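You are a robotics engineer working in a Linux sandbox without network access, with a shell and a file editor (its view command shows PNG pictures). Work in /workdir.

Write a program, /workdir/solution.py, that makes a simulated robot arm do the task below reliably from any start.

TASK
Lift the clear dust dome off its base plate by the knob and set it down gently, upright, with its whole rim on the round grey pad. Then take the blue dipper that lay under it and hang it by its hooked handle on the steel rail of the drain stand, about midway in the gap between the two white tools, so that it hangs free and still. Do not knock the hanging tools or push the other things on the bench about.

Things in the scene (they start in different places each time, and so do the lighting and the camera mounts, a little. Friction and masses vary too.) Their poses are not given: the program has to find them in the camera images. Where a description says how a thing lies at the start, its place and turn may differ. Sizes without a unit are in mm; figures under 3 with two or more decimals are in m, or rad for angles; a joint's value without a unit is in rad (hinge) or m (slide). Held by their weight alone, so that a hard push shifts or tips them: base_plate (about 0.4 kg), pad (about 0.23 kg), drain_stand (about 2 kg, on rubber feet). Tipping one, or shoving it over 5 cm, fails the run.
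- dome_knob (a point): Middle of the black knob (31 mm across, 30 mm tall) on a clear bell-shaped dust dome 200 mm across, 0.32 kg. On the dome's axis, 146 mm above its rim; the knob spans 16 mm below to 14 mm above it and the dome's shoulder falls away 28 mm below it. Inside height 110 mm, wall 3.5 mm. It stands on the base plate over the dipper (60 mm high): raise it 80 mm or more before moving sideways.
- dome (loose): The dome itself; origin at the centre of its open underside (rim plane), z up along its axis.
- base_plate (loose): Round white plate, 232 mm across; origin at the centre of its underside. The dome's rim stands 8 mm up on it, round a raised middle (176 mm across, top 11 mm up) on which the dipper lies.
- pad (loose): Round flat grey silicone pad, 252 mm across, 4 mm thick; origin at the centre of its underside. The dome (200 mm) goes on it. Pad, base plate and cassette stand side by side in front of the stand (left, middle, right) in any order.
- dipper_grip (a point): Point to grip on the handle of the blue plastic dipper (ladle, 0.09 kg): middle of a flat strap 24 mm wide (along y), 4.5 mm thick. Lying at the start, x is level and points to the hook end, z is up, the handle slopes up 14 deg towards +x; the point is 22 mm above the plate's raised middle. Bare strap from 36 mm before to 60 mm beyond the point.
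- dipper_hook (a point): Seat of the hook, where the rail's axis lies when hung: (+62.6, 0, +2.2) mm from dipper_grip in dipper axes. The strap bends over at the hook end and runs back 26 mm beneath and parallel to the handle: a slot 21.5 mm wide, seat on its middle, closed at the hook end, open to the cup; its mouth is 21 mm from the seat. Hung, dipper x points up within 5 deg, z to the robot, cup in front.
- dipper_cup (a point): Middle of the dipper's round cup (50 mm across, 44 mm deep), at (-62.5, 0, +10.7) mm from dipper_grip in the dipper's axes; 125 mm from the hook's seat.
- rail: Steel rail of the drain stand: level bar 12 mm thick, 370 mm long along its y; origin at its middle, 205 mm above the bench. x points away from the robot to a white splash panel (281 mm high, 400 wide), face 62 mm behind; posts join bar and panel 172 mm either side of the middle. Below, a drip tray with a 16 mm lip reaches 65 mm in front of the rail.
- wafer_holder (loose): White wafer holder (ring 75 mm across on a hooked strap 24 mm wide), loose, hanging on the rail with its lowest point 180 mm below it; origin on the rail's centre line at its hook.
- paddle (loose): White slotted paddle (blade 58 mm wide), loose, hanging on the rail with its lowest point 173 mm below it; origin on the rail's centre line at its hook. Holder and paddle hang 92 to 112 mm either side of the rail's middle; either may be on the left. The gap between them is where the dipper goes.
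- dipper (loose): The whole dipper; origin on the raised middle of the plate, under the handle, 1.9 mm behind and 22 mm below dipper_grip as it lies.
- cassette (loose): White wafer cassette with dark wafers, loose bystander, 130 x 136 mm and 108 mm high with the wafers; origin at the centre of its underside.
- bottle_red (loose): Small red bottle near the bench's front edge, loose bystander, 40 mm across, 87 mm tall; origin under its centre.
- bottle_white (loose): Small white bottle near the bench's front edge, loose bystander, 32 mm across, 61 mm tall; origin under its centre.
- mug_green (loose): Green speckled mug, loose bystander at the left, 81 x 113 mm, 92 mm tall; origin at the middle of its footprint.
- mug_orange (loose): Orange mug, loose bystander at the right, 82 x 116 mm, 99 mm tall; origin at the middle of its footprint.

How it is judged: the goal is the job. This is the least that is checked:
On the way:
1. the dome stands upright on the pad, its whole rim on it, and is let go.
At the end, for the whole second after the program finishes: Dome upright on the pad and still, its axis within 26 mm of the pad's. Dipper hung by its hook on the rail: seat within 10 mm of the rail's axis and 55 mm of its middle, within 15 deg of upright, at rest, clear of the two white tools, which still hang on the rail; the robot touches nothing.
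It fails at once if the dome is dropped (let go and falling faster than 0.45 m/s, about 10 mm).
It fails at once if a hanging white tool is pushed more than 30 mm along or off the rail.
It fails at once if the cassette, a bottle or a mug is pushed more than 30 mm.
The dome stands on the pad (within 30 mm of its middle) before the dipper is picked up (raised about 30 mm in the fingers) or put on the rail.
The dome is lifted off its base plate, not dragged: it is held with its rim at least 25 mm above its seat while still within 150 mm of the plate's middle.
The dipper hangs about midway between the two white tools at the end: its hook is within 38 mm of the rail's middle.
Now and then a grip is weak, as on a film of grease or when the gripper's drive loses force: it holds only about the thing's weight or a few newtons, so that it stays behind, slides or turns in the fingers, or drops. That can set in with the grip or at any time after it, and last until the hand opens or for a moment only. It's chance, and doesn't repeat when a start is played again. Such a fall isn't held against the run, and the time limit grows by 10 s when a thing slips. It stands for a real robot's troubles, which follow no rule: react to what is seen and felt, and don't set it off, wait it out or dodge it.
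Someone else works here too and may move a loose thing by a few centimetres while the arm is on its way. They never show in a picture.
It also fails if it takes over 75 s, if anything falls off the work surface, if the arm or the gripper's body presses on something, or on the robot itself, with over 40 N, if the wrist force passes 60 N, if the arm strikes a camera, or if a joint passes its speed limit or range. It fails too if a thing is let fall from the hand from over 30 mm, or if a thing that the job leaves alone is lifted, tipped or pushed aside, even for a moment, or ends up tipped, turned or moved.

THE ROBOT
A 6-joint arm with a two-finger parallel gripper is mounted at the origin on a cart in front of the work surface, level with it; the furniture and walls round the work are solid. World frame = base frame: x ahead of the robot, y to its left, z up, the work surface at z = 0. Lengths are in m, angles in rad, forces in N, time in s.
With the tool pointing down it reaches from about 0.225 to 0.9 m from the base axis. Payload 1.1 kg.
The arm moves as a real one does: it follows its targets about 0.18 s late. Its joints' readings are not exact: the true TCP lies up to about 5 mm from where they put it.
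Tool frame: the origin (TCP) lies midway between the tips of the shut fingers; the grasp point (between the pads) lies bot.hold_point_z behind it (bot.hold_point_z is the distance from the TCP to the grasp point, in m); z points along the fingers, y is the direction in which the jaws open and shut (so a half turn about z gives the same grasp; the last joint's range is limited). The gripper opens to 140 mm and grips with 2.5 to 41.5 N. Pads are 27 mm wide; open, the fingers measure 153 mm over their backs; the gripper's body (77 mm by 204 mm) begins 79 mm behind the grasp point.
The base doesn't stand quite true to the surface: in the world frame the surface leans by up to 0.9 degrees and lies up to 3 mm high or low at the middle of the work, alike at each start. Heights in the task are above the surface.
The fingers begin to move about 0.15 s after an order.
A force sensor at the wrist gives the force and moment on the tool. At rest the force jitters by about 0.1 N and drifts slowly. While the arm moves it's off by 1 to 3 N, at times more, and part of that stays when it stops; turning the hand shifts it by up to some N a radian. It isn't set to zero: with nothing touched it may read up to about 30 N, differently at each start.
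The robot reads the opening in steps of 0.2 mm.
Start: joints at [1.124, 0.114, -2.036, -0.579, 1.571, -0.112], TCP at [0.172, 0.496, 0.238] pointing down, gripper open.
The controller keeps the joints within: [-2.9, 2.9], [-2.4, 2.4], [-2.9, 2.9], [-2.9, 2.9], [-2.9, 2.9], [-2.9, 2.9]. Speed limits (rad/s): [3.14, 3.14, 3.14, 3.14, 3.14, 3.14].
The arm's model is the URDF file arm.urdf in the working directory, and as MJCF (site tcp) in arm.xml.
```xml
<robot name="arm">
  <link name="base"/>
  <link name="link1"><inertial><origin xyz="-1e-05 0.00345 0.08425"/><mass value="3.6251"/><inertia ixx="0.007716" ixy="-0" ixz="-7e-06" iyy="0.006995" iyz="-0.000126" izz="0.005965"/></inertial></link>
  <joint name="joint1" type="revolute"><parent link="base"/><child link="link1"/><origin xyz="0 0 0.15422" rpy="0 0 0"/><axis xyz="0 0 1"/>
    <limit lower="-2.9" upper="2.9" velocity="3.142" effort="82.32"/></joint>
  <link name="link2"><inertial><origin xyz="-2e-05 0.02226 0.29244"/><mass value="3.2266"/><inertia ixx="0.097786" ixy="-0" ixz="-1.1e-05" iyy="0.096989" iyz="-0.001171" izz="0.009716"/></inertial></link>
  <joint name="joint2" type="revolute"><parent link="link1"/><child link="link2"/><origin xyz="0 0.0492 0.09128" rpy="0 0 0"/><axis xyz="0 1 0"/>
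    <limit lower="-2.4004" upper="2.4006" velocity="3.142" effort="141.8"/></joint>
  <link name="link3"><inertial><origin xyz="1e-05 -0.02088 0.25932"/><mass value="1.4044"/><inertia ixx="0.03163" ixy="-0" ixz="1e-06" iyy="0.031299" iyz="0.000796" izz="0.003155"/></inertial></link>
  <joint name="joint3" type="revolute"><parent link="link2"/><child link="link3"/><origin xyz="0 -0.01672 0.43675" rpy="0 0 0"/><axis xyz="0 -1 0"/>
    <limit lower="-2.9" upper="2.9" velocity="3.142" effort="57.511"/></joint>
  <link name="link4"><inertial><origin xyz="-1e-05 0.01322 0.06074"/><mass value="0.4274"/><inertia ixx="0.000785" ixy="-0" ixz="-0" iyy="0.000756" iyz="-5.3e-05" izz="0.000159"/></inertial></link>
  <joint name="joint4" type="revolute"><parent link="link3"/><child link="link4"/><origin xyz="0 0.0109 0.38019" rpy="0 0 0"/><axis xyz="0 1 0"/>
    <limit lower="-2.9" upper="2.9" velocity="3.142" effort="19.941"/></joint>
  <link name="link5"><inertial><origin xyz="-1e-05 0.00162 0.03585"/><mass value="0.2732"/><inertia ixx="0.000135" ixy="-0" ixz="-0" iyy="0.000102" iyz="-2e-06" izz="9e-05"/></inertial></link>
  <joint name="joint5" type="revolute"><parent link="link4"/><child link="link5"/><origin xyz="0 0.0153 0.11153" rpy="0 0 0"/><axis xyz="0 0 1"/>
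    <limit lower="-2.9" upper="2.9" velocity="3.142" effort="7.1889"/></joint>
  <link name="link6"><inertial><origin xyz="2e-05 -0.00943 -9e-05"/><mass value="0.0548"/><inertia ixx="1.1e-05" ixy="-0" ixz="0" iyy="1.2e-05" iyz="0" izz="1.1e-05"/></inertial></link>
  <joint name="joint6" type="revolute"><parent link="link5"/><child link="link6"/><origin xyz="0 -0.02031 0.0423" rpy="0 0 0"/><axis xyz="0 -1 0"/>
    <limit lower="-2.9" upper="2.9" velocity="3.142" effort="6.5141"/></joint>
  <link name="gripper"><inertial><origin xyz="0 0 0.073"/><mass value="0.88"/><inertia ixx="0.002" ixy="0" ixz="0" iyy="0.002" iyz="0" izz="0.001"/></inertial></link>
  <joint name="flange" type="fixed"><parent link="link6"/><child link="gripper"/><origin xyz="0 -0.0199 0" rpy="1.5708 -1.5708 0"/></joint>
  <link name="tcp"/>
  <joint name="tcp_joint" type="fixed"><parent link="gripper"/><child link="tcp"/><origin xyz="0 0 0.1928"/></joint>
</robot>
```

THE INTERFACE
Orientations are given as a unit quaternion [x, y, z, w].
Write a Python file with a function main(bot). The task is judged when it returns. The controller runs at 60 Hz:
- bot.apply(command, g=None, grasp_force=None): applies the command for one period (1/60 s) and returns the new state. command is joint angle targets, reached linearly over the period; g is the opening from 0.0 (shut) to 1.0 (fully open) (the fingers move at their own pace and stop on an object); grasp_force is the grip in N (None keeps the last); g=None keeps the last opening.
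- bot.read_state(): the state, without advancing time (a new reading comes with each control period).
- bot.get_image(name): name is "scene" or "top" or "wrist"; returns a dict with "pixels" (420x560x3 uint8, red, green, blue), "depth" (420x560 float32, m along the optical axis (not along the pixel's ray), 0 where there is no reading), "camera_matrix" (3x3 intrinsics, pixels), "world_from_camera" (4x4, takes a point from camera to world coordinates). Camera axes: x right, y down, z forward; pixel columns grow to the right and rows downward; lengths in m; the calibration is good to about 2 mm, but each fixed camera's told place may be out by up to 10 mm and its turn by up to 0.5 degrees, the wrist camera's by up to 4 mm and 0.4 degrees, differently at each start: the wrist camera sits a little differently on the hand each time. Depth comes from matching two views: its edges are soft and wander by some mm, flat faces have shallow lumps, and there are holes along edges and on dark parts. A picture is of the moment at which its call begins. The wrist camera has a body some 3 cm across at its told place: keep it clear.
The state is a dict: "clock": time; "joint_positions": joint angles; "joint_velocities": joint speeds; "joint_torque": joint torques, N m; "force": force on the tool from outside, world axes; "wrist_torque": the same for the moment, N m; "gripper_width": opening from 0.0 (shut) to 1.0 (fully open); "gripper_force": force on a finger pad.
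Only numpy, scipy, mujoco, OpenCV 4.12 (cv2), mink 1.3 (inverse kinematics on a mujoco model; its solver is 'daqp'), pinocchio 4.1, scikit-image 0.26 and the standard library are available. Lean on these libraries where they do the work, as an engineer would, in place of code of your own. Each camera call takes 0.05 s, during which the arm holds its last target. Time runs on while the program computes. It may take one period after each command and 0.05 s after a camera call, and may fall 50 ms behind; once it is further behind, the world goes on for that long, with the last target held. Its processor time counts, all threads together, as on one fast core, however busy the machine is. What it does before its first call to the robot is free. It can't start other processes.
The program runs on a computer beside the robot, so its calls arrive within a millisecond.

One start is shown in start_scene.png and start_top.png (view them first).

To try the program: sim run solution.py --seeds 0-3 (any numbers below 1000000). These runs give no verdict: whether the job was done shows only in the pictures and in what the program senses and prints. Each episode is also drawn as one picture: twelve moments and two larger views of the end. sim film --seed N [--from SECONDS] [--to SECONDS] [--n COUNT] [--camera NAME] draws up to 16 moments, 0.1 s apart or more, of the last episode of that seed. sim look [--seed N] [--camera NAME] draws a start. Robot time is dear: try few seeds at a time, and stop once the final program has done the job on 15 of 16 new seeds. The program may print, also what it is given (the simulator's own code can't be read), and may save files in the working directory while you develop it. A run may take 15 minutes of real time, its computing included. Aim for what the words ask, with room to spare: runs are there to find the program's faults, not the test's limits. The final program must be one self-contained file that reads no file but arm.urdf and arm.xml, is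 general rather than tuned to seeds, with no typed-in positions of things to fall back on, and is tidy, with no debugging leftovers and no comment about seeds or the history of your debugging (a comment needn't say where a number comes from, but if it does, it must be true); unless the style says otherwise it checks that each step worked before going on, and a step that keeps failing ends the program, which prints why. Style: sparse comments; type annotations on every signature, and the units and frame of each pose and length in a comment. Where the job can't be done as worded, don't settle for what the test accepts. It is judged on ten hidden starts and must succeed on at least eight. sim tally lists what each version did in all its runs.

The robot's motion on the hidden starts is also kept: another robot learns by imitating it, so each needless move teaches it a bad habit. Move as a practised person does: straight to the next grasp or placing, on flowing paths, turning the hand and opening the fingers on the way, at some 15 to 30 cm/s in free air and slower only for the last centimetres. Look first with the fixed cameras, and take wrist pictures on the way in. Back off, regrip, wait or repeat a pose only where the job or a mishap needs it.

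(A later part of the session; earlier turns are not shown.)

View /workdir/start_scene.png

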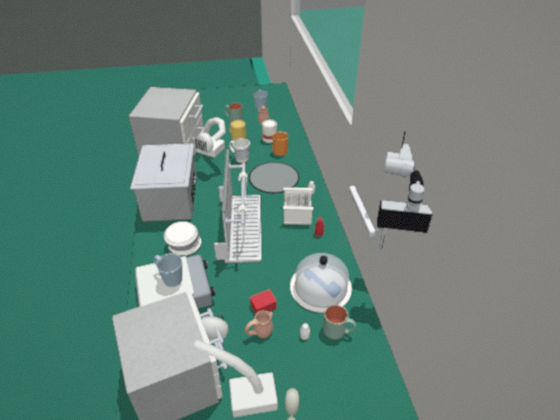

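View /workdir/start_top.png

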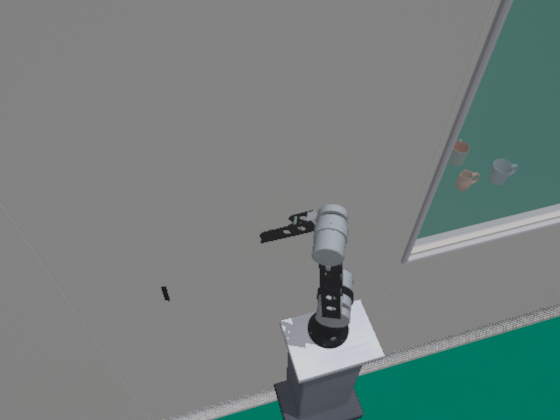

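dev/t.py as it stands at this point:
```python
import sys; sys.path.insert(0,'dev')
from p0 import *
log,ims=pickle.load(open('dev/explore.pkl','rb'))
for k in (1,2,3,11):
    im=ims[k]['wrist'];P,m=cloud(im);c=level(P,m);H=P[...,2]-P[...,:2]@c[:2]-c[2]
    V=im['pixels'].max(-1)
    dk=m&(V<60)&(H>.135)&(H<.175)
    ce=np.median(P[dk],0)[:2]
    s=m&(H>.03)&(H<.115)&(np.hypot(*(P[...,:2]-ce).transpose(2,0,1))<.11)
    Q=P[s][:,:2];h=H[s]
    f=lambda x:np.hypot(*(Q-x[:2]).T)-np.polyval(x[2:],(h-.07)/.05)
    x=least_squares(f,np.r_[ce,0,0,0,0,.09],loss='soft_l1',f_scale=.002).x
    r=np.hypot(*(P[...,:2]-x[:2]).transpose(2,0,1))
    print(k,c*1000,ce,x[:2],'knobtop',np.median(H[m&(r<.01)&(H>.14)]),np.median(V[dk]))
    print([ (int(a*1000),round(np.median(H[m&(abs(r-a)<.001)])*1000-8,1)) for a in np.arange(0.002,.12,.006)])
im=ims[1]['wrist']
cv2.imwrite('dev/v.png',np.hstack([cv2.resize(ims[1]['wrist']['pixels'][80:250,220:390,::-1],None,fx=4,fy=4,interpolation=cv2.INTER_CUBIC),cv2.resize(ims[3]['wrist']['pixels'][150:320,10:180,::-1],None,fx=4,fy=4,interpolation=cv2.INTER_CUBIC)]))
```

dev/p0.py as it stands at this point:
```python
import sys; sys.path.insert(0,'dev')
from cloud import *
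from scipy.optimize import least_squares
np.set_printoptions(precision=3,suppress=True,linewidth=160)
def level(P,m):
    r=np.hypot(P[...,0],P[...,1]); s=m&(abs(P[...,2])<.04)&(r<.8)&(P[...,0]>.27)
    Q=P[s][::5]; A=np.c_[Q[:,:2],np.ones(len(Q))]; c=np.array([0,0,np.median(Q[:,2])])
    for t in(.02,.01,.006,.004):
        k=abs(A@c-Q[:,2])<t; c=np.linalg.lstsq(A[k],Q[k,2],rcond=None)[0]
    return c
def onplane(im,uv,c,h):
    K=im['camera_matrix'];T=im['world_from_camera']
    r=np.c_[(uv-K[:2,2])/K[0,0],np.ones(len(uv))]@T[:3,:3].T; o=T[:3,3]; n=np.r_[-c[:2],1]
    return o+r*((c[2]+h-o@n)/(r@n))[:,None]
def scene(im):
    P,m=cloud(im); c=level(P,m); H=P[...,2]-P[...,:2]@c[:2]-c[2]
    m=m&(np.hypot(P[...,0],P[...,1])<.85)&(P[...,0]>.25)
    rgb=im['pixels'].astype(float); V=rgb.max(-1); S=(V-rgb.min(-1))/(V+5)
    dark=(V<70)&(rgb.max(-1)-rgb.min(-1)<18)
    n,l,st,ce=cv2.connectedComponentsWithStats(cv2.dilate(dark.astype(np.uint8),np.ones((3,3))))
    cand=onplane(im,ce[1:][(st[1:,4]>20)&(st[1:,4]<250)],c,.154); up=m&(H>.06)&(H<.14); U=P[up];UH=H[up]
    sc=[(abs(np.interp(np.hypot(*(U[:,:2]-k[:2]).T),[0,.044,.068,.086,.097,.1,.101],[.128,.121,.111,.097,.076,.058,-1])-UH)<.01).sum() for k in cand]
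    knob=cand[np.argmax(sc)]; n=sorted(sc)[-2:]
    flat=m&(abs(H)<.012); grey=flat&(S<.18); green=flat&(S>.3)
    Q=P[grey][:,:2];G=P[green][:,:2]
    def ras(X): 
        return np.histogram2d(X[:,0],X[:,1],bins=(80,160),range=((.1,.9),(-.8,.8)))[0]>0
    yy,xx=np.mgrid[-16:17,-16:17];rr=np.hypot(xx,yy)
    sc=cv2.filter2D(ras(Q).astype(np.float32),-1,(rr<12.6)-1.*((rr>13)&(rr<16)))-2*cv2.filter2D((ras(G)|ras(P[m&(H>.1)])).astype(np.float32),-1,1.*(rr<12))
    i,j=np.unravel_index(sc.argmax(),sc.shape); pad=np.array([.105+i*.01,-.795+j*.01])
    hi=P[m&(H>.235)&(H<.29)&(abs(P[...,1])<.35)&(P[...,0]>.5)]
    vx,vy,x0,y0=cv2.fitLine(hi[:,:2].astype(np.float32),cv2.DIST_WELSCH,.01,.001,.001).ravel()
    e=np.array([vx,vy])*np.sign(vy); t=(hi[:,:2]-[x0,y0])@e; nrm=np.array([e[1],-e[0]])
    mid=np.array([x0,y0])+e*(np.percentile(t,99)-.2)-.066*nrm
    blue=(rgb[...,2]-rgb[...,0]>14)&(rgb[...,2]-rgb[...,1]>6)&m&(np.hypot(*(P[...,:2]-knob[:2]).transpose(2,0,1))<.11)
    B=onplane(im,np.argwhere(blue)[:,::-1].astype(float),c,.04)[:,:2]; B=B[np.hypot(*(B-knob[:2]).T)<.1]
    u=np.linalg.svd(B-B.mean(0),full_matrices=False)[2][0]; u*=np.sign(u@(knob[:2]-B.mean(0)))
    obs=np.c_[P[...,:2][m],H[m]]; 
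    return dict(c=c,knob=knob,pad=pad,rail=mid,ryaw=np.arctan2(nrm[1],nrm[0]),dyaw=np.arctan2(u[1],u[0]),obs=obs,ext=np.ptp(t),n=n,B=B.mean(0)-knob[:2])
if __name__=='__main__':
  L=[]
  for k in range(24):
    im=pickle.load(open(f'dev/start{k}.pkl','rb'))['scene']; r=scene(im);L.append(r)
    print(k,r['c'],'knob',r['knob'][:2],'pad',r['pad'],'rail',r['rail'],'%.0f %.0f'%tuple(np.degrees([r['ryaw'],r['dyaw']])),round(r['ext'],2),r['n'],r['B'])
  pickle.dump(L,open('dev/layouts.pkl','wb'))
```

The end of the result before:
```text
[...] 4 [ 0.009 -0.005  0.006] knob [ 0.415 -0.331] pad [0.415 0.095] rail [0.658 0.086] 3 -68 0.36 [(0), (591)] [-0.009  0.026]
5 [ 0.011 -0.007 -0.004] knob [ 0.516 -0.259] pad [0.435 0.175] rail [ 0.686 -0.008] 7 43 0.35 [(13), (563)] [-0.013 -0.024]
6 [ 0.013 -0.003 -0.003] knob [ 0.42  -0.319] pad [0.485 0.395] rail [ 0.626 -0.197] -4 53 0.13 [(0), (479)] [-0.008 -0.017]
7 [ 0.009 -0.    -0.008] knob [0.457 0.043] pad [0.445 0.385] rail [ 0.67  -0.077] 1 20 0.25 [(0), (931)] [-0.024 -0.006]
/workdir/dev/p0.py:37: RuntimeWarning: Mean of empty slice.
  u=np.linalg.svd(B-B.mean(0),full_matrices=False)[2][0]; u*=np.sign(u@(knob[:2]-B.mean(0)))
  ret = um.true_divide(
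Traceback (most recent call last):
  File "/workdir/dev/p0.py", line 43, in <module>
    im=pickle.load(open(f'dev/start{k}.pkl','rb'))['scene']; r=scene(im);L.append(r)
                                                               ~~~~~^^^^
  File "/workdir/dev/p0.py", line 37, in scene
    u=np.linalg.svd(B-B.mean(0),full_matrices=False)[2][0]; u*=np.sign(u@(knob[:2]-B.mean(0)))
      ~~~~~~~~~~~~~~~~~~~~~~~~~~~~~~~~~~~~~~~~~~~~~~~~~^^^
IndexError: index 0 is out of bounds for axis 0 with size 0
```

```bash
cd /workdir; cat > dev/t.py <<'E'
import sys; sys.path.insert(0,'dev')
from p0 import *
log,ims=pickle.load(open('dev/explore.pkl','rb'))
def grid(im,rng,res,st=.05):
    (a0,a1),(b0,b1)=rng
    for a in np.arange(np.ceil(a0/st)*st,a1-1e-6,st): im[::3,min(int((a-a0)/res),im.shape[1]-1)]=(0,0,255) if abs(a)<1e-6 else (0,160,160)
    for b in np.arange(np.ceil(b0/st)*st,b1-1e-6,st): im[min(int((b1-b)/res),len(im)-1),::3]=(0,0,255) if abs(b)<1e-6 else (0,160,160)
    return im
im=ims[7]['wrist'];P,m=cloud(im);c=level(P,m);H=P[...,2]-P[...,:2]@c[:2]-c[2];P[...,2]=H
s=m&(abs(H-.208)<.006)&(P[...,0]>.55)&(P[...,0]<.66)&(abs(P[...,1])<.3)
vx,vy,x0,y0=cv2.fitLine(P[s][:,:2].astype(np.float32),cv2.DIST_WELSCH,.004,.001,.001).ravel();e=np.array([vx,vy])*np.sign(vy);n=np.array([e[1],-e[0]])
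t=(P[s][:,:2]-[x0,y0])@e; mid=np.array([x0,y0])+e*(t.min()+t.max())/2; print(mid,n,np.ptp(t))
Q=np.stack([(P[...,:2]-mid)@n,(P[...,:2]-mid)@e,H],-1); k=m&(abs(Q[...,1])<.24)&(abs(Q[...,0])<.16)
r=((-.15,.15),(-.02,.3));r2=((-.25,.25),(-.02,.3));r3=((-.25,.25),(-.15,.17))
C=im['pixels']
a=grid(ortho(Q[k],C[k],(0,2,1),r,.0006),r,.0006);b=grid(ortho(Q[k],C[k],(1,2,0),r2,.0006,-1),r2,.0006);c=grid(ortho(Q[k],C[k],(1,0,2),r3,.0006),r3,.0006)
z=cv2.resize(C[50:260,120:490,::-1],None,fx=2.25,fy=2.5)
out=np.zeros((1080,1700,3),np.uint8)
for x,(i,j) in ((a,(0,0)),(b,(0,840)),(c,(540,840)),(z,(540,0))): out[i:i+x.shape[0],j:j+x.shape[1]]=x
cv2.imwrite('dev/v.png',out)
E
python dev/t.py
```

View /workdir/dev/v.png

```text
[ 0.645 -0.03 ] [0.999 0.051] 0.3859663635381462
```

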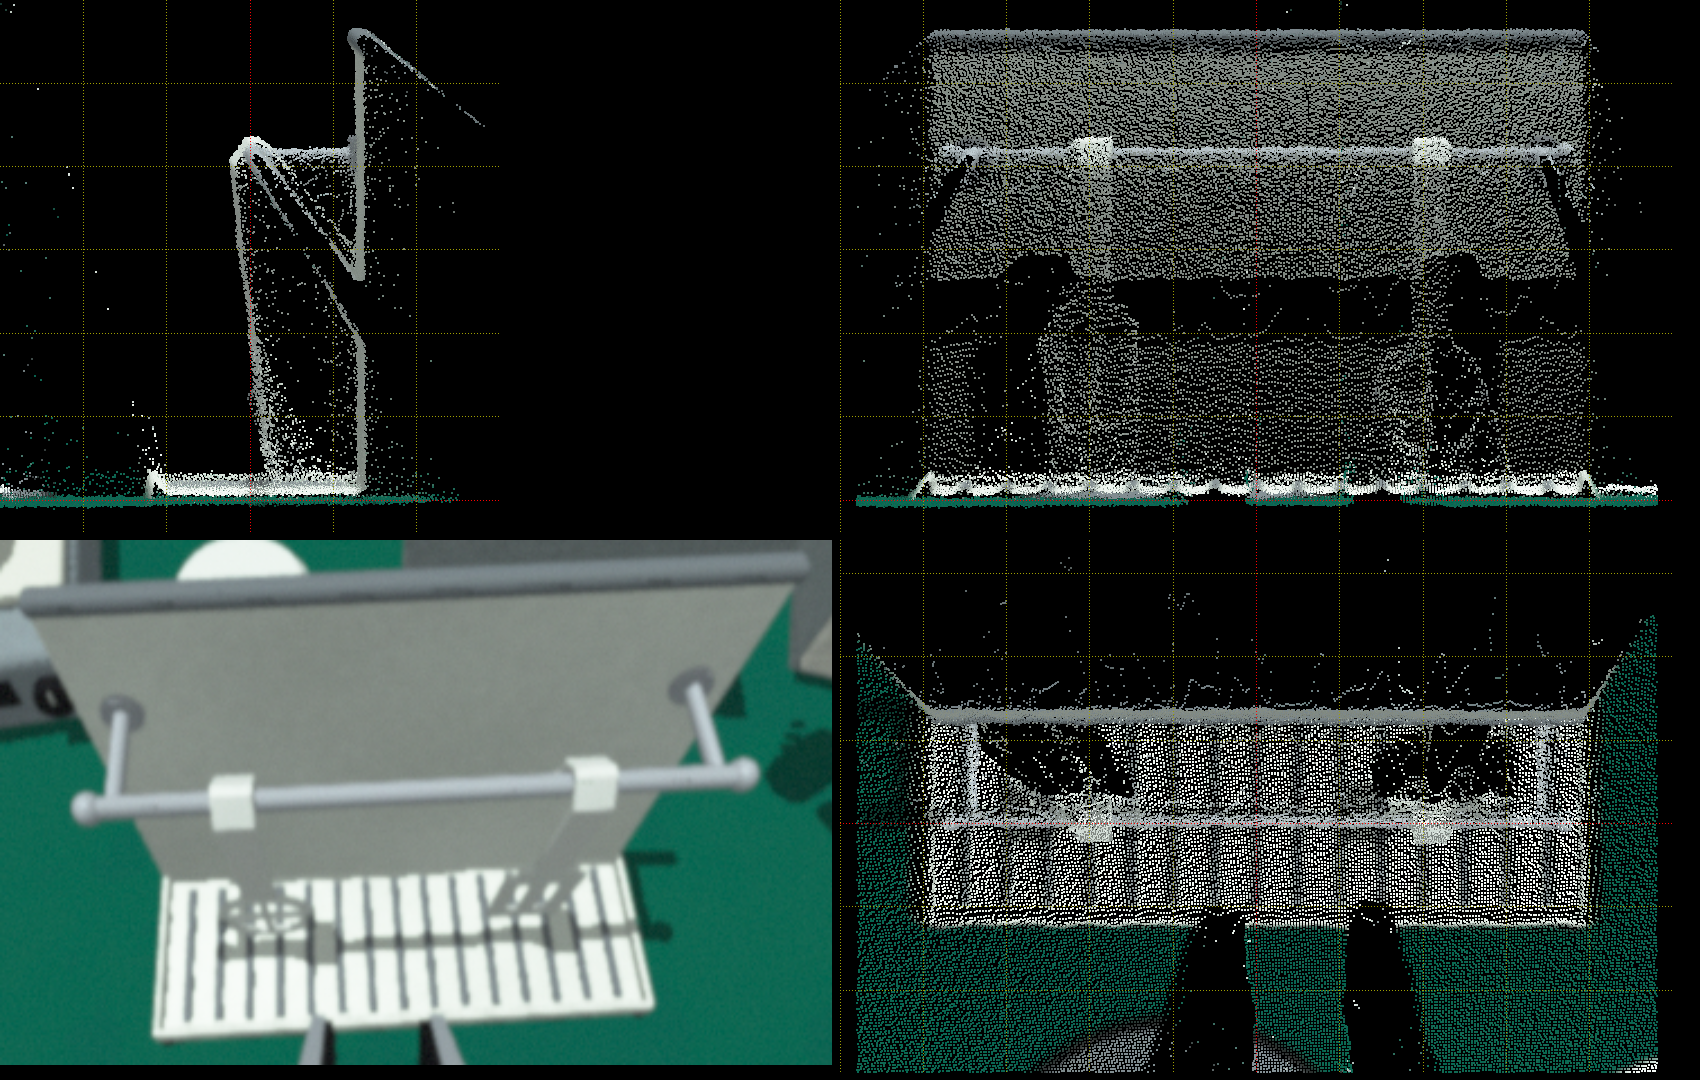

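```bash
cd /workdir; python - <<'E'
s=open('dev/p0.py').read()
a=s.index("    hi=P[m&");b=s.index("    blue=")
s=s[:a]+"""    Wl=ras(P[m&(abs(H)<.025)&(S<.18)]).astype(np.float32);Gl=ras(G).astype(np.float32);best=(-1e9,)
    ii,jj=np.mgrid[-26:27,-26:27]*.01
    for yaw in np.radians(np.arange(-20,21,2.)):
        a=ii*np.cos(yaw)+jj*np.sin(yaw);b=-ii*np.sin(yaw)+jj*np.cos(yaw); sd=np.maximum(abs(a)-.065,abs(b)-.2)
        ins=np.clip(.5-sd/.01,0,1); band=(1-ins)*(sd<.03)*(a<.05)
        s2=cv2.filter2D(Wl-Gl,-1,ins-band); i,j=np.unravel_index(s2.argmax(),s2.shape)
        if s2[i,j]>best[0]: best=(s2[i,j],np.array([.105+i*.01,-.795+j*.01]),yaw)
    mid=best[1];nrm=[np.cos(best[2]),np.sin(best[2])];t=[0,best[0]]
"""+s[b:]
s=s.replace("(rgb[...,2]-rgb[...,0]>14)&(rgb[...,2]-rgb[...,1]>6)&m&(np.hypot(*(P[...,:2]-knob[:2]).transpose(2,0,1))<.11)","(rgb[...,2]-rgb[...,0]>np.median((rgb[...,2]-rgb[...,0])[dm])+9)&(S<.3)&dm").replace("    blue=","    dm=m&(H>.03)&(np.hypot(*(P[...,:2]-knob[:2]).transpose(2,0,1))<.1)\n    blue=")
s=s.replace("u*=np.sign(u@(knob[:2]-B.mean(0)))","u*=np.sign((((B-B.mean(0))@u)**3).sum())")
open('dev/p0.py','w').write(s)
E
python dev/p0.py | sed 's/np.int64//g'
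cat > dev/study.py <<'E'
import numpy as np,pickle,mujoco
from scipy.spatial.transform import Rotation as Ro
from scipy.optimize import least_squares
m=mujoco.MjModel.from_xml_path('arm.xml'); d=mujoco.MjData(m)
def fk(q):
    d.qpos[:]=q; mujoco.mj_kinematics(m,d); return d.site_xpos[0].copy(), d.site_xmat[0].reshape(3,3).copy()
def ik(p,R,q0):
    def f(q):
        a,B=fk(q); return np.r_[a-p,.3*Ro.from_matrix(B@R.T).as_rotvec()]
    return least_squares(f,q0).x
Rz=lambda a:Ro.from_euler('z',a).as_matrix();Ry=lambda a:Ro.from_euler('y',a).as_matrix()
def box(P,c,h): q=abs(P-c)-h; return np.linalg.norm(np.maximum(q,0),axis=1)+np.minimum(q.max(1),0)
def cap(P,a,b,r): a=np.array(a);b=np.array(b);t=np.clip((P-a)@(b-a)/((b-a)@(b-a)+1e-12),0,1);return np.linalg.norm(P-a-t[:,None]*(b-a),axis=1)-r
def clear(q,O):
    p,R=fk(q);L=(O-p)@R; o={}
    o['body']=box(L,[0,0,-.143],[.0385,.102,.053]).min(); o['cam']=cap(L,[.082,-.004,-.172],[.082,-.004,-.172],.02).min()
    o['j6']=cap(L,[0,0,-.2],[0,0,-.255],.024).min()
    L=(O-d.xpos[4])@d.xmat[4].reshape(3,3); o['j4']=min(cap(L,[0,-.06,0],[0,.025,0],.038).min(),cap(L,[0,.015,0],[0,.015,.15],.025).min())
    L=(O-d.xpos[3])@d.xmat[3].reshape(3,3); o['fore']=cap(L,[0,-.025,0.1],[0,-.025,.38],.035).min()
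    k=min(o,key=o.get);return o[k],k
down=np.diag([1.,-1,-1])
for k,r in enumerate(pickle.load(open('dev/layouts.pkl','rb'))):
    O=r['obs'];O=O[(O[:,2]>.03)&(O[:,2]<.3)&(np.hypot(*(O[:,:2]-r['knob'][:2]).T)>.125)&(abs(O[:,1])<.7)]
    L=(O[:,:2]-r['rail'])@Rz(r['ryaw'])[:2,:2];O=O[~((abs(L[:,0]-.03)<.1)&(abs(L[:,1]+.1)<.35))]
    rr=np.r_[0,.015,.016,.044,.068,.086,.097,.1,.1];zz=np.r_[.164,.164,.123,.117,.107,.093,.072,.054,.02];an=np.linspace(0,6.28,40)
    dome=np.array([[a*np.cos(t),a*np.sin(t),z] for a,z in zip(rr,zz) for t in an])+np.r_[r['pad'],0]
    st=[[0,y,.21] for y in np.arange(-.19,.2,.01)]+[[.06,y,z] for y in np.arange(-.2,.21,.02) for z in np.arange(0,.29,.02)]+[[-.012,y,z] for y in(-.14,-.12,-.1,-.08,-.06,.06,.08,.1,.12,.14) for z in np.arange(.02,.21,.02)]
    st=np.array(st)@Rz(r['ryaw']).T+np.r_[r['rail'],0]
    O=np.vstack([O,dome,st]); yaw=r['dyaw']
    out=f"{k:2d} dyaw {np.degrees(yaw):4.0f} "
    for flip in(0,np.pi):
        res=[]
        for a in np.radians(np.arange(15,66,5)):
            G=Ry(a)@down@Rz(flip)
            R1=Rz(yaw)@G;p1=np.r_[r['knob'][:2],.033]+.0115*R1[:,2]
            D=Rz(r['ryaw'])@Ry(-np.pi/2);R2=D@G;p2=np.r_[r['rail'],.205]-D@[.0626,0,.0022]+.0115*R2[:,2]
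            c1=clear(ik(p1,R1,[np.arctan2(p1[1],p1[0]),.1,-2.2,-.5,1.57,flip-yaw*0]),O);c2=clear(ik(p2,R2,[0,.1,-2.3,-1.5,1.57,flip]),O)
            res.append((min(c1[0],c2[0]),np.degrees(a),c1,c2))
        b=max(res);out+=f" | a={b[1]:.0f} pick {b[2][0]*1e3:4.0f} {b[2][1]:4s} hang {b[3][0]*1e3:4.0f} {b[3][1]:4s}"
    print(out)
E
python dev/study.py
```

```text
0 [ 0.002  0.002 -0.004] knob [0.372 0.233] pad [ 0.395 -0.085] rail [ 0.625 -0.025] 2 -34 451.23 [(0), (906)] [-0.016  0.011]
1 [ 0.017  0.001 -0.02 ] knob [0.508 0.337] pad [ 0.415 -0.275] rail [ 0.675 -0.065] 0 -72 500.5 [(0), (1218)] [-0.007  0.02 ]
2 [ 0.019  0.003 -0.03 ] knob [ 0.558 -0.283] pad [0.425 0.225] rail [0.685 0.095] 6 8 447.03 [(9), (546)] [-0.027  0.004]
3 [ 0.013 -0.007 -0.001] knob [ 0.425 -0.198] pad [0.425 0.275] rail [0.665 0.025] 2 30 426.38 [(26), (623)] [-0.019 -0.015]
4 [ 0.009 -0.005  0.006] knob [ 0.415 -0.331] pad [0.415 0.095] rail [0.655 0.115] 2 -67 443.51 [(0), (591)] [-0.006  0.017]
5 [ 0.011 -0.007 -0.004] knob [ 0.516 -0.259] pad [0.435 0.175] rail [0.675 0.035] 6 43 383.75 [(13), (563)] [-0.017 -0.025]
6 [ 0.013 -0.003 -0.003] knob [ 0.42  -0.319] pad [0.485 0.395] rail [0.635 0.035] -4 53 513.17 [(0), (479)] [-0.008 -0.017]
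7 [ 0.009 -0.    -0.008] knob [0.457 0.043] pad [0.445 0.385] rail [ 0.665 -0.015] 0 22 503.5 [(0), (931)] [-0.02  -0.005]
numpy/_core/fromnumeric.py:3860: RuntimeWarning: Mean of empty slice.
  return _methods._mean(a, axis=axis, dtype=dtype,
numpy/_core/_methods.py:144: RuntimeWarning: invalid value encountered in scalar divide
  ret = ret.dtype.type(ret / rcount)
/workdir/dev/p0.py:42: RuntimeWarning: Mean of empty slice.
  u=np.linalg.svd(B-B.mean(0),full_matrices=False)[2][0]; u*=np.sign((((B-B.mean(0))@u)**3).sum())
numpy/_core/_methods.py:136: RuntimeWarning: invalid value encountered in divide
  ret = um.true_divide(
Traceback (most recent call last):
  File "/workdir/dev/p0.py", line 48, in <module>
    im=pickle.load(open(f'dev/start{k}.pkl','rb'))['scene']; r=scene(im);L.append(r)
                                                               ~~~~~^^^^
  File "/workdir/dev/p0.py", line 42, in scene
    u=np.linalg.svd(B-B.mean(0),full_matrices=False)[2][0]; u*=np.sign((((B-B.mean(0))@u)**3).sum())
      ~~~~~~~~~~~~~~~~~~~~~~~~~~~~~~~~~~~~~~~~~~~~~~~~~^^^
IndexError: index 0 is out of bounds for axis 0 with size 0
Traceback (most recent call last):
  File "/workdir/dev/study.py", line 22, in <module>
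    for k,r in enumerate(pickle.load(open('dev/layouts.pkl','rb'))):
                                     ~~~~^^^^^^^^^^^^^^^^^^^^^^^^
FileNotFoundError: [Errno 2] No such file or directory: 'dev/layouts.pkl'
```

```bash
cd /workdir; python - <<'E'
s=open('dev/p0.py').read()
s=s.replace("cand=onplane(im,ce[1:][(st[1:,4]>20)&(st[1:,4]<250)],c,.154);","cand=P[m&(H>.115)&(H<.15)]; cand=np.unique((cand/.008).round()*[1,1,0],axis=0)*.008;")
s=s.replace("n=sorted(sc)[-2:]","n=[max(sc),max([v for v,k in zip(sc,cand) if np.linalg.norm(k-knob)>.15])]")
open('dev/p0.py','w').write(s)
E
python dev/p0.py | sed 's/np.int64//g'; python dev/study.py
```

```text
0 [ 0.002  0.002 -0.004] knob [0.36  0.232] pad [ 0.395 -0.085] rail [ 0.625 -0.025] 2 -33 451.23 [(1009), (38)] [-0.005  0.012]
1 [ 0.017  0.001 -0.02 ] knob [0.504 0.336] pad [ 0.415 -0.275] rail [ 0.675 -0.065] 0 -71 500.5 [(1267), (21)] [-0.003  0.021]
2 [ 0.019  0.003 -0.03 ] knob [ 0.56  -0.288] pad [0.425 0.225] rail [0.685 0.095] 6 10 447.03 [(568), (26)] [-0.025  0.007]
3 [ 0.013 -0.007 -0.001] knob [ 0.416 -0.2  ] pad [0.425 0.275] rail [0.665 0.025] 2 30 426.38 [(626), (46)] [-0.015 -0.016]
4 [ 0.009 -0.005  0.006] knob [ 0.416 -0.336] pad [0.415 0.095] rail [0.655 0.115] 2 -66 443.51 [(614), (43)] [-0.005  0.018]
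5 [ 0.011 -0.007 -0.004] knob [ 0.512 -0.256] pad [0.435 0.175] rail [0.675 0.035] 6 43 383.75 [(601), (40)] [-0.014 -0.028]
6 [ 0.013 -0.003 -0.003] knob [ 0.424 -0.328] pad [0.485 0.395] rail [0.635 0.035] -4 52 513.17 [(566), (15)] [-0.012 -0.014]
7 [ 0.009 -0.    -0.008] knob [0.456 0.04 ] pad [0.445 0.385] rail [ 0.665 -0.015] 0 22 503.5 [(979), (32)] [-0.019 -0.003]
8 [ 0.029 -0.007 -0.009] knob [0.496 0.288] pad [0.445 0.005] rail [0.665 0.015] -2 4 500.8 [(1227), (27)] [-0.03  0.  ]
9 [ 0.02   0.004 -0.021] knob [0.464 0.04 ] pad [ 0.425 -0.255] rail [0.695 0.035] 6 -23 427.69 [(874), (23)] [-0.008  0.011]
10 [ 0.016  0.    -0.008] knob [ 0.416 -0.328] pad [ 0.475 -0.035] rail [0.695 0.025] -4 -74 534.02 [(592), (48)] [-0.001  0.016]
11 [ 0.012 -0.005 -0.001] knob [ 0.464 -0.064] pad [0.435 0.285] rail [0.665 0.075] 2 44 487.52 [(827), (16)] [-0.02  -0.014]
12 [ 0.017 -0.004 -0.002] knob [ 0.472 -0.08 ] pad [0.415 0.395] rail [0.685 0.065] 4 -65 410.66 [(696), (56)] [-0.006  0.02 ]
13 [ 0.019 -0.004 -0.008] knob [ 0.44  -0.416] pad [0.415 0.325] rail [0.665 0.075] 6 45 393.03 [(532), (68)] [-0.016 -0.011]
14 [ 0.021  0.003 -0.016] knob [0.528 0.264] pad [ 0.455 -0.285] rail [ 0.675 -0.105] 0 94 492.5 [(1046), (22)] [ 0.014 -0.013]
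15 [ 0.017  0.003 -0.019] knob [0.44 0.04] pad [ 0.505 -0.275] rail [0.695 0.005] -2 20 511.41 [(976), (28)] [-0.023 -0.003]
16 [ 0.019  0.002 -0.022] knob [0.44  0.352] pad [0.455 0.015] rail [0.685 0.045] 0 -17 522.5 [(1373), (33)] [-0.004  0.01 ]
17 [ 0.013 -0.005 -0.002] knob [ 0.464 -0.12 ] pad [ 0.425 -0.355] rail [0.685 0.025] 2 -112 489.63 [(747), (25)] [0.008 0.025]
18 [ 0.018  0.001 -0.023] knob [0.496 0.088] pad [0.415 0.365] rail [ 0.695 -0.075] -8 21 550.3 [(936), (32)] [-0.021 -0.009]
19 [ 0.009 -0.003 -0.004] knob [0.488 0.104] pad [ 0.455 -0.295] rail [ 0.705 -0.065] 4 28 477.45 [(1035), (34)] [-0.024 -0.014]
20 [ 0.019 -0.003 -0.003] knob [ 0.448 -0.04 ] pad [0.415 0.395] rail [ 0.685 -0.035] -6 -80 550.08 [(760), (46)] [0.009 0.016]
21 [ 0.019  0.001 -0.009] knob [ 0.408 -0.344] pad [0.455 0.295] rail [ 0.665 -0.085] 0 82 521.0 [(540), (19)] [-0.004 -0.031]
22 [ 0.011 -0.002 -0.013] knob [ 0.448 -0.32 ] pad [0.465 0.035] rail [ 0.675 -0.005] -2 72 501.05 [(635), (39)] [-0.002 -0.036]
23 [ 0.011 -0.002 -0.013] knob [0.416 0.232] pad [ 0.445 -0.105] rail [ 0.665 -0.045] 4 42 425.53 [(1202), (35)] [-0.008 -0.018]
 0 dyaw  -33  | a=45 pick    4 body hang    4 j4   | a=45 pick    4 body hang    4 j4  
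 1 dyaw  -71  | a=40 pick   57 cam  hang   31 body | a=40 pick   63 body hang   31 body
 2 dyaw   10  | a=40 pick   27 body hang   30 j4   | a=40 pick   27 body hang   30 j4  
 3 dyaw   30  | a=35 pick   18 body hang   27 j4   | a=35 pick   18 body hang   27 j4  
 4 dyaw  -66  | a=45 pick  -12 body hang  -11 j4   | a=45 pick  -12 body hang  -11 j4  
 5 dyaw   43  | a=40 pick    9 body hang   31 body | a=40 pick    9 body hang   31 body
 6 dyaw   52  | a=40 pick   54 body hang   31 body | a=40 pick   54 body hang   31 body
 7 dyaw   22  | a=30 pick   39 cam  hang   38 body | a=30 pick   57 body hang   38 body
 8 dyaw    4  | a=55 pick   39 body hang   22 body | a=55 pick   39 body hang   22 body
 9 dyaw  -23  | a=35 pick   48 body hang   34 body | a=35 pick   48 body hang   34 body
10 dyaw  -74  | a=40 pick    1 cam  hang   -4 j4   | a=50 pick   23 body hang   18 j4  
11 dyaw   44  | a=15 pick   64 body hang   52 body | a=15 pick   64 body hang   52 body
12 dyaw  -65  | a=15 pick   42 body hang   52 body | a=15 pick   42 body hang   52 body
13 dyaw   45  | a=50 pick   24 body hang   25 body | a=50 pick   24 body hang   25 body
14 dyaw   94  | a=35 pick  101 body hang   34 body | a=35 pick  101 body hang   34 body
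15 dyaw   20  | a=30 pick   19 body hang   29 j4   | a=30 pick   19 body hang   29 j4  
16 dyaw  -17  | a=55 pick   17 body hang   22 body | a=55 pick   17 body hang   22 body
17 dyaw -112  | a=15 pick   60 cam  hang   52 body | a=15 pick   63 body hang   52 body
18 dyaw   21  | a=30 pick   49 body hang   38 body | a=30 pick   49 body hang   38 body
19 dyaw   28  | a=25 pick   25 body hang   23 j4   | a=25 pick   25 body hang   23 j4  
20 dyaw  -80  | a=15 pick   51 body hang   52 body | a=15 pick   51 body hang   52 body
21 dyaw   82  | a=40 pick   52 body hang   31 body | a=40 pick   52 body hang   31 body
22 dyaw   72  | a=55 pick   44 j4   hang   22 body | a=55 pick   44 j4   hang   22 body
23 dyaw   42  | a=50 pick   98 cam  hang   25 body | a=50 pick  101 body hang   25 body
```

```bash
cd /workdir; mkdir -p dev/rec; cat > dev/core.py <<'E'
"""Move the dust dome to the pad, then hang the dipper on the drain stand's rail.

Lengths are in m, angles in rad, forces in N, times in s. A pose is a 4x4 matrix;
poses and points are in the world frame unless a comment names another.
"""
from collections.abc import Callable, Sequence
from typing import Any

import cv2
import mink
import mujoco
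import numpy as np
from scipy import ndimage
from scipy.interpolate import BSpline
from scipy.optimize import least_squares
from scipy.spatial.transform import Rotation

Array = np.ndarray
Shape = Callable[[Array], Array]  # points in a thing's frame -> signed distance to it, m

PERIOD = 1 / 60
UP = np.array([0.0, 0.0, 1.0])
OPENING = 0.140  # m, jaws fully open
FAST, MEDIUM, SLOW = 0.27, 0.14, 0.05  # m/s of the TCP
TURN_RATE = 1.1  # rad/s of the hand
JOINT_RATE = 2.4  # rad/s, cap on the commanded joint speeds

# Dome frame, m: heights above the rim.
KNOB_HEIGHT, DOME_HEIGHT = 0.146, 0.160
KNOB_WIDTH = 0.031
DOME_SEAT = 0.008  # m, rim above the bench while on the base plate
PAD_RADIUS, PAD_HEIGHT = 0.126, 0.004  # m
# Rail frame, m: origin at the rail's middle, x towards the panel, z up.
RAIL_HEIGHT, RAIL_RADIUS = 0.205, 0.006
PANEL_X, PANEL_TOP, STAND_HALF_WIDTH, TRAY_X = 0.062, 0.076, 0.200, -0.065


class Failure(Exception):
    """A step cannot be completed; the message says why."""


# ---------------------------------------------------------------- geometry

def pose(position: Sequence[float] | Array = (0, 0, 0),
         turn: Sequence[float] | Array = (0, 0, 0)) -> Array:
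    """Pose from a position (m) and a rotation vector (rad)."""
    result = np.eye(4)
    result[:3, :3] = Rotation.from_rotvec(turn).as_matrix()
    result[:3, 3] = position
    return result


def shifted(frame: Array, offset: Array) -> Array:
    """The pose moved by an offset (m) along the axes it is expressed in."""
    return pose(offset) @ frame


def to_world(frame: Array, points: Array) -> Array:
    return points @ frame[:3, :3].T + frame[:3, 3]


def to_local(frame: Array, points: Array) -> Array:
    return (points - frame[:3, 3]) @ frame[:3, :3]


def distance(a: Array, b: Array) -> float:
    return float(np.linalg.norm(a[:3, 3] - b[:3, 3]))


def turn_between(a: Array, b: Array) -> Array:
    """Rotation vector (rad) that turns pose a's axes onto pose b's."""
    return Rotation.from_matrix(b[:3, :3] @ a[:3, :3].T).as_rotvec()


def thin(points: Array, count: int) -> Array:
    return points[::max(1, len(points) // count)]


class Outline:
    """Signed distance (m) to a plane polygon whose corners are given in mm."""

    CELL = 0.00025  # m

    def __init__(self, corners: Sequence[Sequence[float]] | Array) -> None:
        corners = np.asarray(corners, float) / 1000
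        self.low = corners.min(0) - 0.05
        cells = (corners - self.low) / self.CELL
        inside = np.zeros((cells.max(0) + 200).astype(int), np.uint8)
        cv2.fillPoly(inside, [cells[:, ::-1].round().astype(np.int32)], 1)
        signed = ndimage.distance_transform_edt(1 - inside) - ndimage.distance_transform_edt(inside)
        self.table = ndimage.gaussian_filter(signed, 1.5) * self.CELL

    def __call__(self, u: Array, v: Array) -> Array:
        cells = (np.stack([u, v]) - self.low[:, None]) / self.CELL
        return ndimage.map_coordinates(self.table, cells, order=1, mode="nearest")


# Half section of the dome's outside, (radius, height) in mm.
DOME_SECTION = np.array([
    (100, 0), (100, 50), (99, 60), (97, 70), (92, 82), (86, 89.5), (80, 95), (68, 103), (56, 108.5),
    (44, 113), (20, 118), (12, 119), (12, 130), (15.5, 133), (15.5, 156), (12, 160), (0, 160)])
DOME_OUTLINE = Outline(np.vstack([DOME_SECTION, DOME_SECTION[::-1] * (-1, 1)]))


def dome_shape(points: Array) -> Array:
    return DOME_OUTLINE(np.hypot(points[:, 0], points[:, 1]), points[:, 2])


def fit(shape: Shape, points: Array, guess: Array, free: Sequence[int],
        noise: float = 0.001, rounds: int = 12) -> tuple[Array, float]:
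    """Fit a shape's pose to points; also returns the share of the points that lie on it.

    free lists the freedoms in the shape's own frame: 0-2 shifts, 3-5 turns. noise is in m.
    """
    local = to_local(guess, points)

    def change(values: Array) -> Array:
        twist = np.zeros(6)
        twist[list(free)] = values
        return pose(twist[:3], twist[3:] * 10)

    def misfit(values: Array) -> Array:
        return shape(to_local(change(values), local))

    values = np.zeros(len(free))
    for scale in (5 * noise, noise):
        values = least_squares(misfit, values, loss="cauchy", f_scale=scale,
                               ftol=1e-3, max_nfev=rounds).x
    return guess @ change(values), float(np.mean(np.abs(misfit(values)) < 2.5 * noise))


# ---------------------------------------------------------------- perception

class View:
    """One picture, with a world point and a height above the bench (m) for each pixel."""

    def __init__(self, picture: dict[str, Array], tool: Array | None = None) -> None:
        """tool is the TCP's pose for a wrist picture, None for a fixed camera."""
        self.tool = tool
        self.camera = picture["world_from_camera"]
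        self.matrix = picture["camera_matrix"]
        self.rgb = cv2.blur(picture["pixels"], (2, 2)) if False else picture["pixels"]
        depth = picture["depth"]
        self.points = cv2.transform(self.rays(depth), self.camera[:3])
        red, green, blue = cv2.split(self.rgb.astype(np.float32))
        total = red + green + blue + 15
        self.greenness = (green - red) / total
        self.blueness = (blue - np.maximum(green, red)) / total
        # Depth smears across edges, leaving points in mid-air along the line of sight.
        filled = np.where(depth > 0, depth, cv2.medianBlur(depth, 3))
        step = cv2.morphologyEx(filled, cv2.MORPH_GRADIENT, np.ones((3, 3), np.uint8))
        self.valid = (depth > 0) & (step < 10 * depth / self.matrix[0, 0])
        self.valid &= np.hypot(self.points[..., 0], self.points[..., 1]) < 1.0
        self.bench = self.fit_bench()
        self.height = self.points @ self.bench[:3].astype(np.float32) + np.float32(self.bench[3])
        self.flat = self.valid & (np.abs(self.height) < 0.02)

    def rays(self, depth: Array) -> Array:
        rows, columns = (np.arange(size, dtype=np.float32) for size in depth.shape)
        (fx, _, cx), (_, fy, cy) = self.matrix[:2].astype(np.float32)
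        return cv2.merge([depth * (columns - cx) / fx, depth * (rows[:, None] - cy) / fy, depth])

    def fit_bench(self) -> Array:
        """The bench as (a, b, 1, d), such that a point's height is a x + b y + z + d (m)."""
        bare = self.valid & (np.abs(self.points[..., 2]) < 0.04) & (self.greenness > 0.1)
        points = self.points[::4, ::4][bare[::4, ::4]].astype(float)
        if len(points) < 200:
            return np.array([0.0, 0.0, 1.0, 0.0])
        terms = np.c_[points[:, :2], np.ones(len(points))]
        plane = np.array([0, 0, np.median(points[:, 2])])
        for band in (0.02, 0.008, 0.004):
            near = np.abs(terms @ plane - points[:, 2]) < band
            plane = np.linalg.lstsq(terms[near], points[near, 2], rcond=None)[0]
        return np.array([-plane[0], -plane[1], 1.0, -plane[2]])

    def above_bench(self, xy: Array, height: float) -> Array:
        return np.r_[xy, height - self.bench[:2] @ xy - self.bench[3]]


# ---------------------------------------------------------------- motion

class Kinematics:
    def __init__(self) -> None:
        self.model = mujoco.MjModel.from_xml_path("arm.xml")
        self.state = mink.Configuration(self.model)
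        self.task = mink.FrameTask("tcp", "site", position_cost=1.0, orientation_cost=0.3)
        self.limits = [mink.ConfigurationLimit(self.model)]

    def forward(self, joints: Array, name: str = "tcp", kind: str = "site") -> Array:
        self.state.update(joints)
        return self.state.get_transform_frame_to_world(name, kind).as_matrix()

    def inverse(self, tool: Array, joints: Array, steps: int = 2) -> Array:
        self.state.update(joints)
        self.task.set_target(mink.SE3.from_matrix(tool))
        for _ in range(steps):
            change = mink.solve_ik(self.state, [self.task], 1.0, "daqp", damping=1e-5, limits=self.limits)
            self.state.integrate_inplace(change * min(1.0, 0.6 / (np.abs(change).max() + 1e-9)), 1.0)
        return self.state.q


class Path:
    """TCP poses, one per control period, along a spline that rounds off the key poses."""

    def __init__(self, keys: Sequence[tuple[Array, float]], ease: float = 0.07) -> None:
        """keys are (pose, speed in m/s); ease (s) sets how gently the speed changes."""
        poses = np.array([key for key, _ in keys])
        quats = Rotation.from_matrix(poses[:, :3, :3]).as_quat()
        for i in range(1, len(quats)):
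            quats[i] *= np.sign(quats[i] @ quats[i - 1]) or 1
        controls = np.c_[poses[:, :3, 3], quats, [speed for _, speed in keys]]
        degree = min(2, len(keys) - 1)
        knots = np.pad(np.linspace(0, 1, len(keys) - degree + 1), degree, mode="edge")
        curve = BSpline(knots, controls, degree)(np.linspace(0, 1, 400))
        turns = Rotation.from_quat(curve[:, 3:7])
        spans = np.hypot(np.linalg.norm(np.diff(curve[:, :3], axis=0), axis=1) / curve[1:, 7],
                         (turns[1:] * turns[:-1].inv()).magnitude() / TURN_RATE)
        clock = np.r_[0, np.cumsum(spans + 1e-9)]
        ticks = np.arange(-2.5 * ease, clock[-1] + 2.5 * ease + PERIOD, PERIOD)
        timed = np.stack([np.interp(ticks, clock, column) for column in curve[:, :7].T], 1)
        timed = ndimage.gaussian_filter1d(timed, ease / PERIOD, axis=0, mode="nearest", truncate=2.5)
        self.poses = np.tile(np.eye(4), (len(timed), 1, 1))
        self.poses[:, :3, 3] = timed[:, :3]
        self.poses[:, :3, :3] = Rotation.from_quat(timed[:, 3:]).as_matrix()
        self.index = 0

    @property
    def goal(self) -> Array:
        return self.poses[-1]

    @property
    def time_left(self) -> float:
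        return (len(self.poses) - self.index) * PERIOD

    def retarget(self, goal: Array) -> None:
        """Bend what is left of the path so that it ends at a new goal."""
        shift, turn = goal[:3, 3] - self.goal[:3, 3], turn_between(self.goal, goal)
        count = int((0.3 + max(np.linalg.norm(shift) / 0.1, np.linalg.norm(turn) / 0.6)) / PERIOD)
        missing = max(0, self.index + count + 1 - len(self.poses))
        self.poses = np.concatenate([self.poses, np.tile(self.goal, (missing, 1, 1))])
        rest = self.poses[self.index:]
        weights = (1 - np.cos(np.pi * np.minimum(np.arange(len(rest)) / count, 1)))[:, None] / 2
        rest[:, :3, 3] += weights * shift
        rest[:, :3, :3] = Rotation.from_rotvec(weights * turn).as_matrix() @ rest[:, :3, :3]


class Robot:
    def __init__(self, bot: Any) -> None:
        self.kinematics = Kinematics()
        self.bot = bot
        self.state = bot.read_state()
        self.joints = np.array(self.state["joint_positions"])  # the last command
        self.target = self.kinematics.forward(self.joints)  # the TCP pose last asked for
        self.opening, self.grip = OPENING, 30.0  # m, N

    @property
    def tool(self) -> Array:
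        return self.kinematics.forward(self.state["joint_positions"])

    @property
    def width(self) -> float:
        return self.state["gripper_width"] * OPENING

    def step(self, target: Array | None = None, periods: float = 1.0) -> None:
        if target is not None:
            change = self.kinematics.inverse(target, self.joints) - self.joints
            self.joints = self.joints + change / max(1.0, np.abs(change).max() / (JOINT_RATE * PERIOD * periods))
            self.target = target
        self.state = self.bot.apply(self.joints, self.opening / OPENING, self.grip)

    def wait(self, seconds: float) -> None:
        for _ in range(round(seconds / PERIOD)):
            self.step()

    def look(self, camera: str = "wrist") -> View:
        tool = self.tool if camera == "wrist" else None
        return View(self.bot.get_image(camera), tool)

    def follow(self, path: Path, watch: Callable[[View], None] | None = None,
               stop: Callable[[], bool] | None = None, every: float = 0.4) -> bool:
        """Run a path, showing watch a wrist picture every so many s. False if stop cut it short."""
        due = path.index + every / PERIOD
        while path.index < len(path.poses):
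            if watch and path.index >= due and path.time_left > 5 * PERIOD:
                # A picture holds the target for three periods: lead into it so the arm keeps its pace.
                self.step(path.poses[path.index + 1], 2)
                path.index += 3
                watch(self.look())
                self.step(path.poses[path.index], 2)
                due = path.index + every / PERIOD
            else:
                self.step(path.poses[path.index])
            path.index += 1
            if stop and stop():
                return False
        return True
E
cat > dev/harness.py <<'E'

_main = main
class _Rec:
    def __init__(s, bot): s.b=bot; s.log=[]; s.ims=[]; s.hold_point_z=bot.hold_point_z; s.last=None
    def read_state(s): s.last=s.b.read_state(); return s.last
    def apply(s,c,g=None,grasp_force=None):
        s.last=s.b.apply(c,g,grasp_force); s.log.append((np.array(c),g,grasp_force,s.last)); return s.last
    def get_image(s,n):
        im=s.b.get_image(n); s.ims.append((n,s.last,im)); return im
def main(bot):
    import pickle, traceback
    r=_Rec(bot)
    try: _main(r)
    except Exception: traceback.print_exc(); print(traceback.format_exc())
    finally:
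        name='%08d'%int(abs(r.ims[0][2]['world_from_camera'][0,3])*1e8)
        print('REC',name); pickle.dump((r.log,r.ims),open(f'dev/rec/t_{name}.pkl','wb'))
E
cat > dev/run.sh <<'E'
#!/bin/bash
# usage: run.sh seeds file...
cd /workdir; s=$1; shift; cat "$@" dev/harness.py > dev/trial.py
sim run dev/trial.py --seeds $s > dev/out.txt; cat dev/out.txt >> dev/all.txt
python - <<'P'
import re,os
t=open('/workdir/dev/out.txt').read()
for blk in re.split(r'(?m)^(?=seed \d+: )',t):
    a=re.match(r'seed (\d+):',blk); b=re.search(r'REC (\d+)',blk)
    if a and b: os.replace(f'/workdir/dev/rec/t_{b[1]}.pkl',f'/workdir/dev/rec/{a[1]}.pkl')
print(re.sub(r'\s+REC \d+','',t))
P
E
chmod +x dev/run.sh
cat > dev/x1.py <<'E'

def top_down(p,yaw): return pose(p,(0,0,yaw))@pose(turn=(np.pi,0,0))
def main(bot):
    np.set_printoptions(precision=4,suppress=True)
    r=Robot(bot); sc=r.look('scene')
    dome=pose(sc.above_bench(np.array([.416,.232]),.008)); dome[2,3]=.008; pad=np.array([.445,-.105,.004])
    g=lambda: top_down(to_world(dome,UP*(KNOB_HEIGHT-.017)),0)
    goal=g()
    path=Path([(r.target,FAST),(shifted(goal,UP*.13),FAST),(shifted(goal,UP*.05),MEDIUM),(goal,SLOW)])
    def look_dome(v,guess):
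        P=v.points[::3,::3][v.valid[::3,::3]]; L=to_local(v.tool,P); P=P[~((abs(L[:,0])<.02)&(L[:,2]<.003)&(abs(L[:,1])>.0145))&(L[:,2]>-.07)]
        L=to_local(guess,P); P=P[(dome_shape(L)<.03)&(L[:,2]>.04)]
        if len(P)<200: return None
        T,sh=fit(dome_shape,thin(P,600),guess,(0,1,2,3,4)); print(round(r.state['clock'],2),len(P),T[:3,3],T[:2,2],round(sh,2),(np.linalg.inv(v.tool)@T)[:3,3]); return T if sh>.6 else None
    def watch(v):
        nonlocal dome
        T=look_dome(v,dome)
        if T is not None: dome=T; path.retarget(g())
    r.opening=.07
    r.follow(path,watch); r.wait(.1); r.opening=0; r.wait(.6); r.look('scene')
    held=np.linalg.inv(r.tool)@dome
    def watch2(v): look_dome(v,v.tool@held)
    a=r.target; b=top_down(pad+UP*(KNOB_HEIGHT-.017),0)
    r.follow(Path([(a,SLOW),(shifted(a,UP*.06),MEDIUM),(shifted(a,UP*.13),FAST),(shifted(b,UP*.13),FAST),(shifted(b,UP*.05),MEDIUM),(shifted(b,UP*.015),SLOW)]),watch2)
    r.wait(.3); f0=r.state['force'][2]; r.look()
    r.follow(Path([(r.target,.01),(shifted(b,-UP*.012),.01)]),None,lambda:r.state['force'][2]-f0>2.5); r.wait(.4)
    r.opening=.06; r.wait(.4); r.look('scene')
    a=r.target; D=pose(dome[:3,3]+UP*.025,(0,0,np.radians(42)))
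    G=lambda t:D@pose(turn=(0,t,0))@pose(turn=(np.pi,0,0))
    r.follow(Path([(a,SLOW),(shifted(a,UP*.12),FAST),(shifted(G(.2),UP*.24),FAST),(shifted(G(.2),UP*.08),MEDIUM)]),lambda v:None)
    r.wait(.3); r.look()
    for T in (shifted(G(.8),UP*.05),shifted(D@pose(turn=(.7,0,0))@pose(turn=(0,0,1.57))@pose(turn=(np.pi,0,0)),UP*.085)):
        r.follow(Path([(r.target,MEDIUM),(T,MEDIUM)])); r.wait(.3); r.look()
    r.follow(Path([(r.target,FAST),(shifted(G(0),UP*.3),FAST),(top_down((.6,.5,.55),.7),FAST)])); r.wait(.3); r.look('scene')
    r.follow(Path([(r.target,FAST),(top_down((.7,.0,.6),0)@pose(turn=(0,.9,0)),FAST)])); r.wait(.3); r.look('scene')
E
dev/run.sh 23 dev/core.py dev/x1.py
```

```text
seed 23: ran (25.45 s)
  peaks (forces smoothed over 0.04 s; joint_speed as a share of its limit): {'wrist_N': 13.06, 'joint_speed': 0.72}; upsets: ['pad was moved 27 mm at 6.1 s']
  printed:
    0.47 1303 [0.4272 0.2198 0.01  ] [-0.013   0.0154] 0.99 [-0.15    0.3258  0.2286]
    0.93 2148 [0.4256 0.2206 0.0088] [-0.0017  0.002 ] 0.99 [-0.0354  0.2579  0.2376]
    1.4 2329 [0.4246 0.2211 0.0081] [-0.0021  0.0056] 1.0 [0.0298 0.1592 0.2424]
    1.87 2292 [0.4238 0.2219 0.0078] [-0.0033  0.0105] 1.0 [0.0364 0.0632 0.2407]
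    2.33 2431 [0.4235 0.2228 0.0079] [-0.0003  0.0173] 1.0 [0.0013 0.0028 0.2115]
    2.8 3371 [0.4239 0.223  0.0081] [-0.0082  0.0043] 1.0 [0.0002 0.0001 0.152 ]
    4.33 3873 [0.4203 0.2214 0.0097] [0.0037 0.0103] 1.0 [0.0007 0.0012 0.1291]
    4.8 3887 [0.4238 0.2224 0.0478] [-0.0076  0.0003] 1.0 [0.0014 0.0011 0.1291]
    5.27 3888 [0.4257 0.2078 0.1143] [-0.009   0.0059] 1.0 [0.0013 0.0009 0.1291]
    5.73 3900 [0.434  0.1002 0.137 ] [-0.0067  0.0117] 1.0 [0.0012 0.0011 0.1291]
    6.2 3919 [ 0.4416 -0.0201  0.1333] [-0.0055  0.0052] 1.0 [0.0012 0.0012 0.1291]
    6.67 3886 [ 0.4474 -0.1036  0.0882] [-0.01    0.0116] 1.0 [0.0011 0.0012 0.1291]
    7.13 3900 [ 0.4468 -0.1066  0.0315] [-0.0082  0.0067] 1.0 [0.0011 0.0011 0.1291]
seed 23 drawn, picture: /workdir/pics/film_30_23.png
1 run
```

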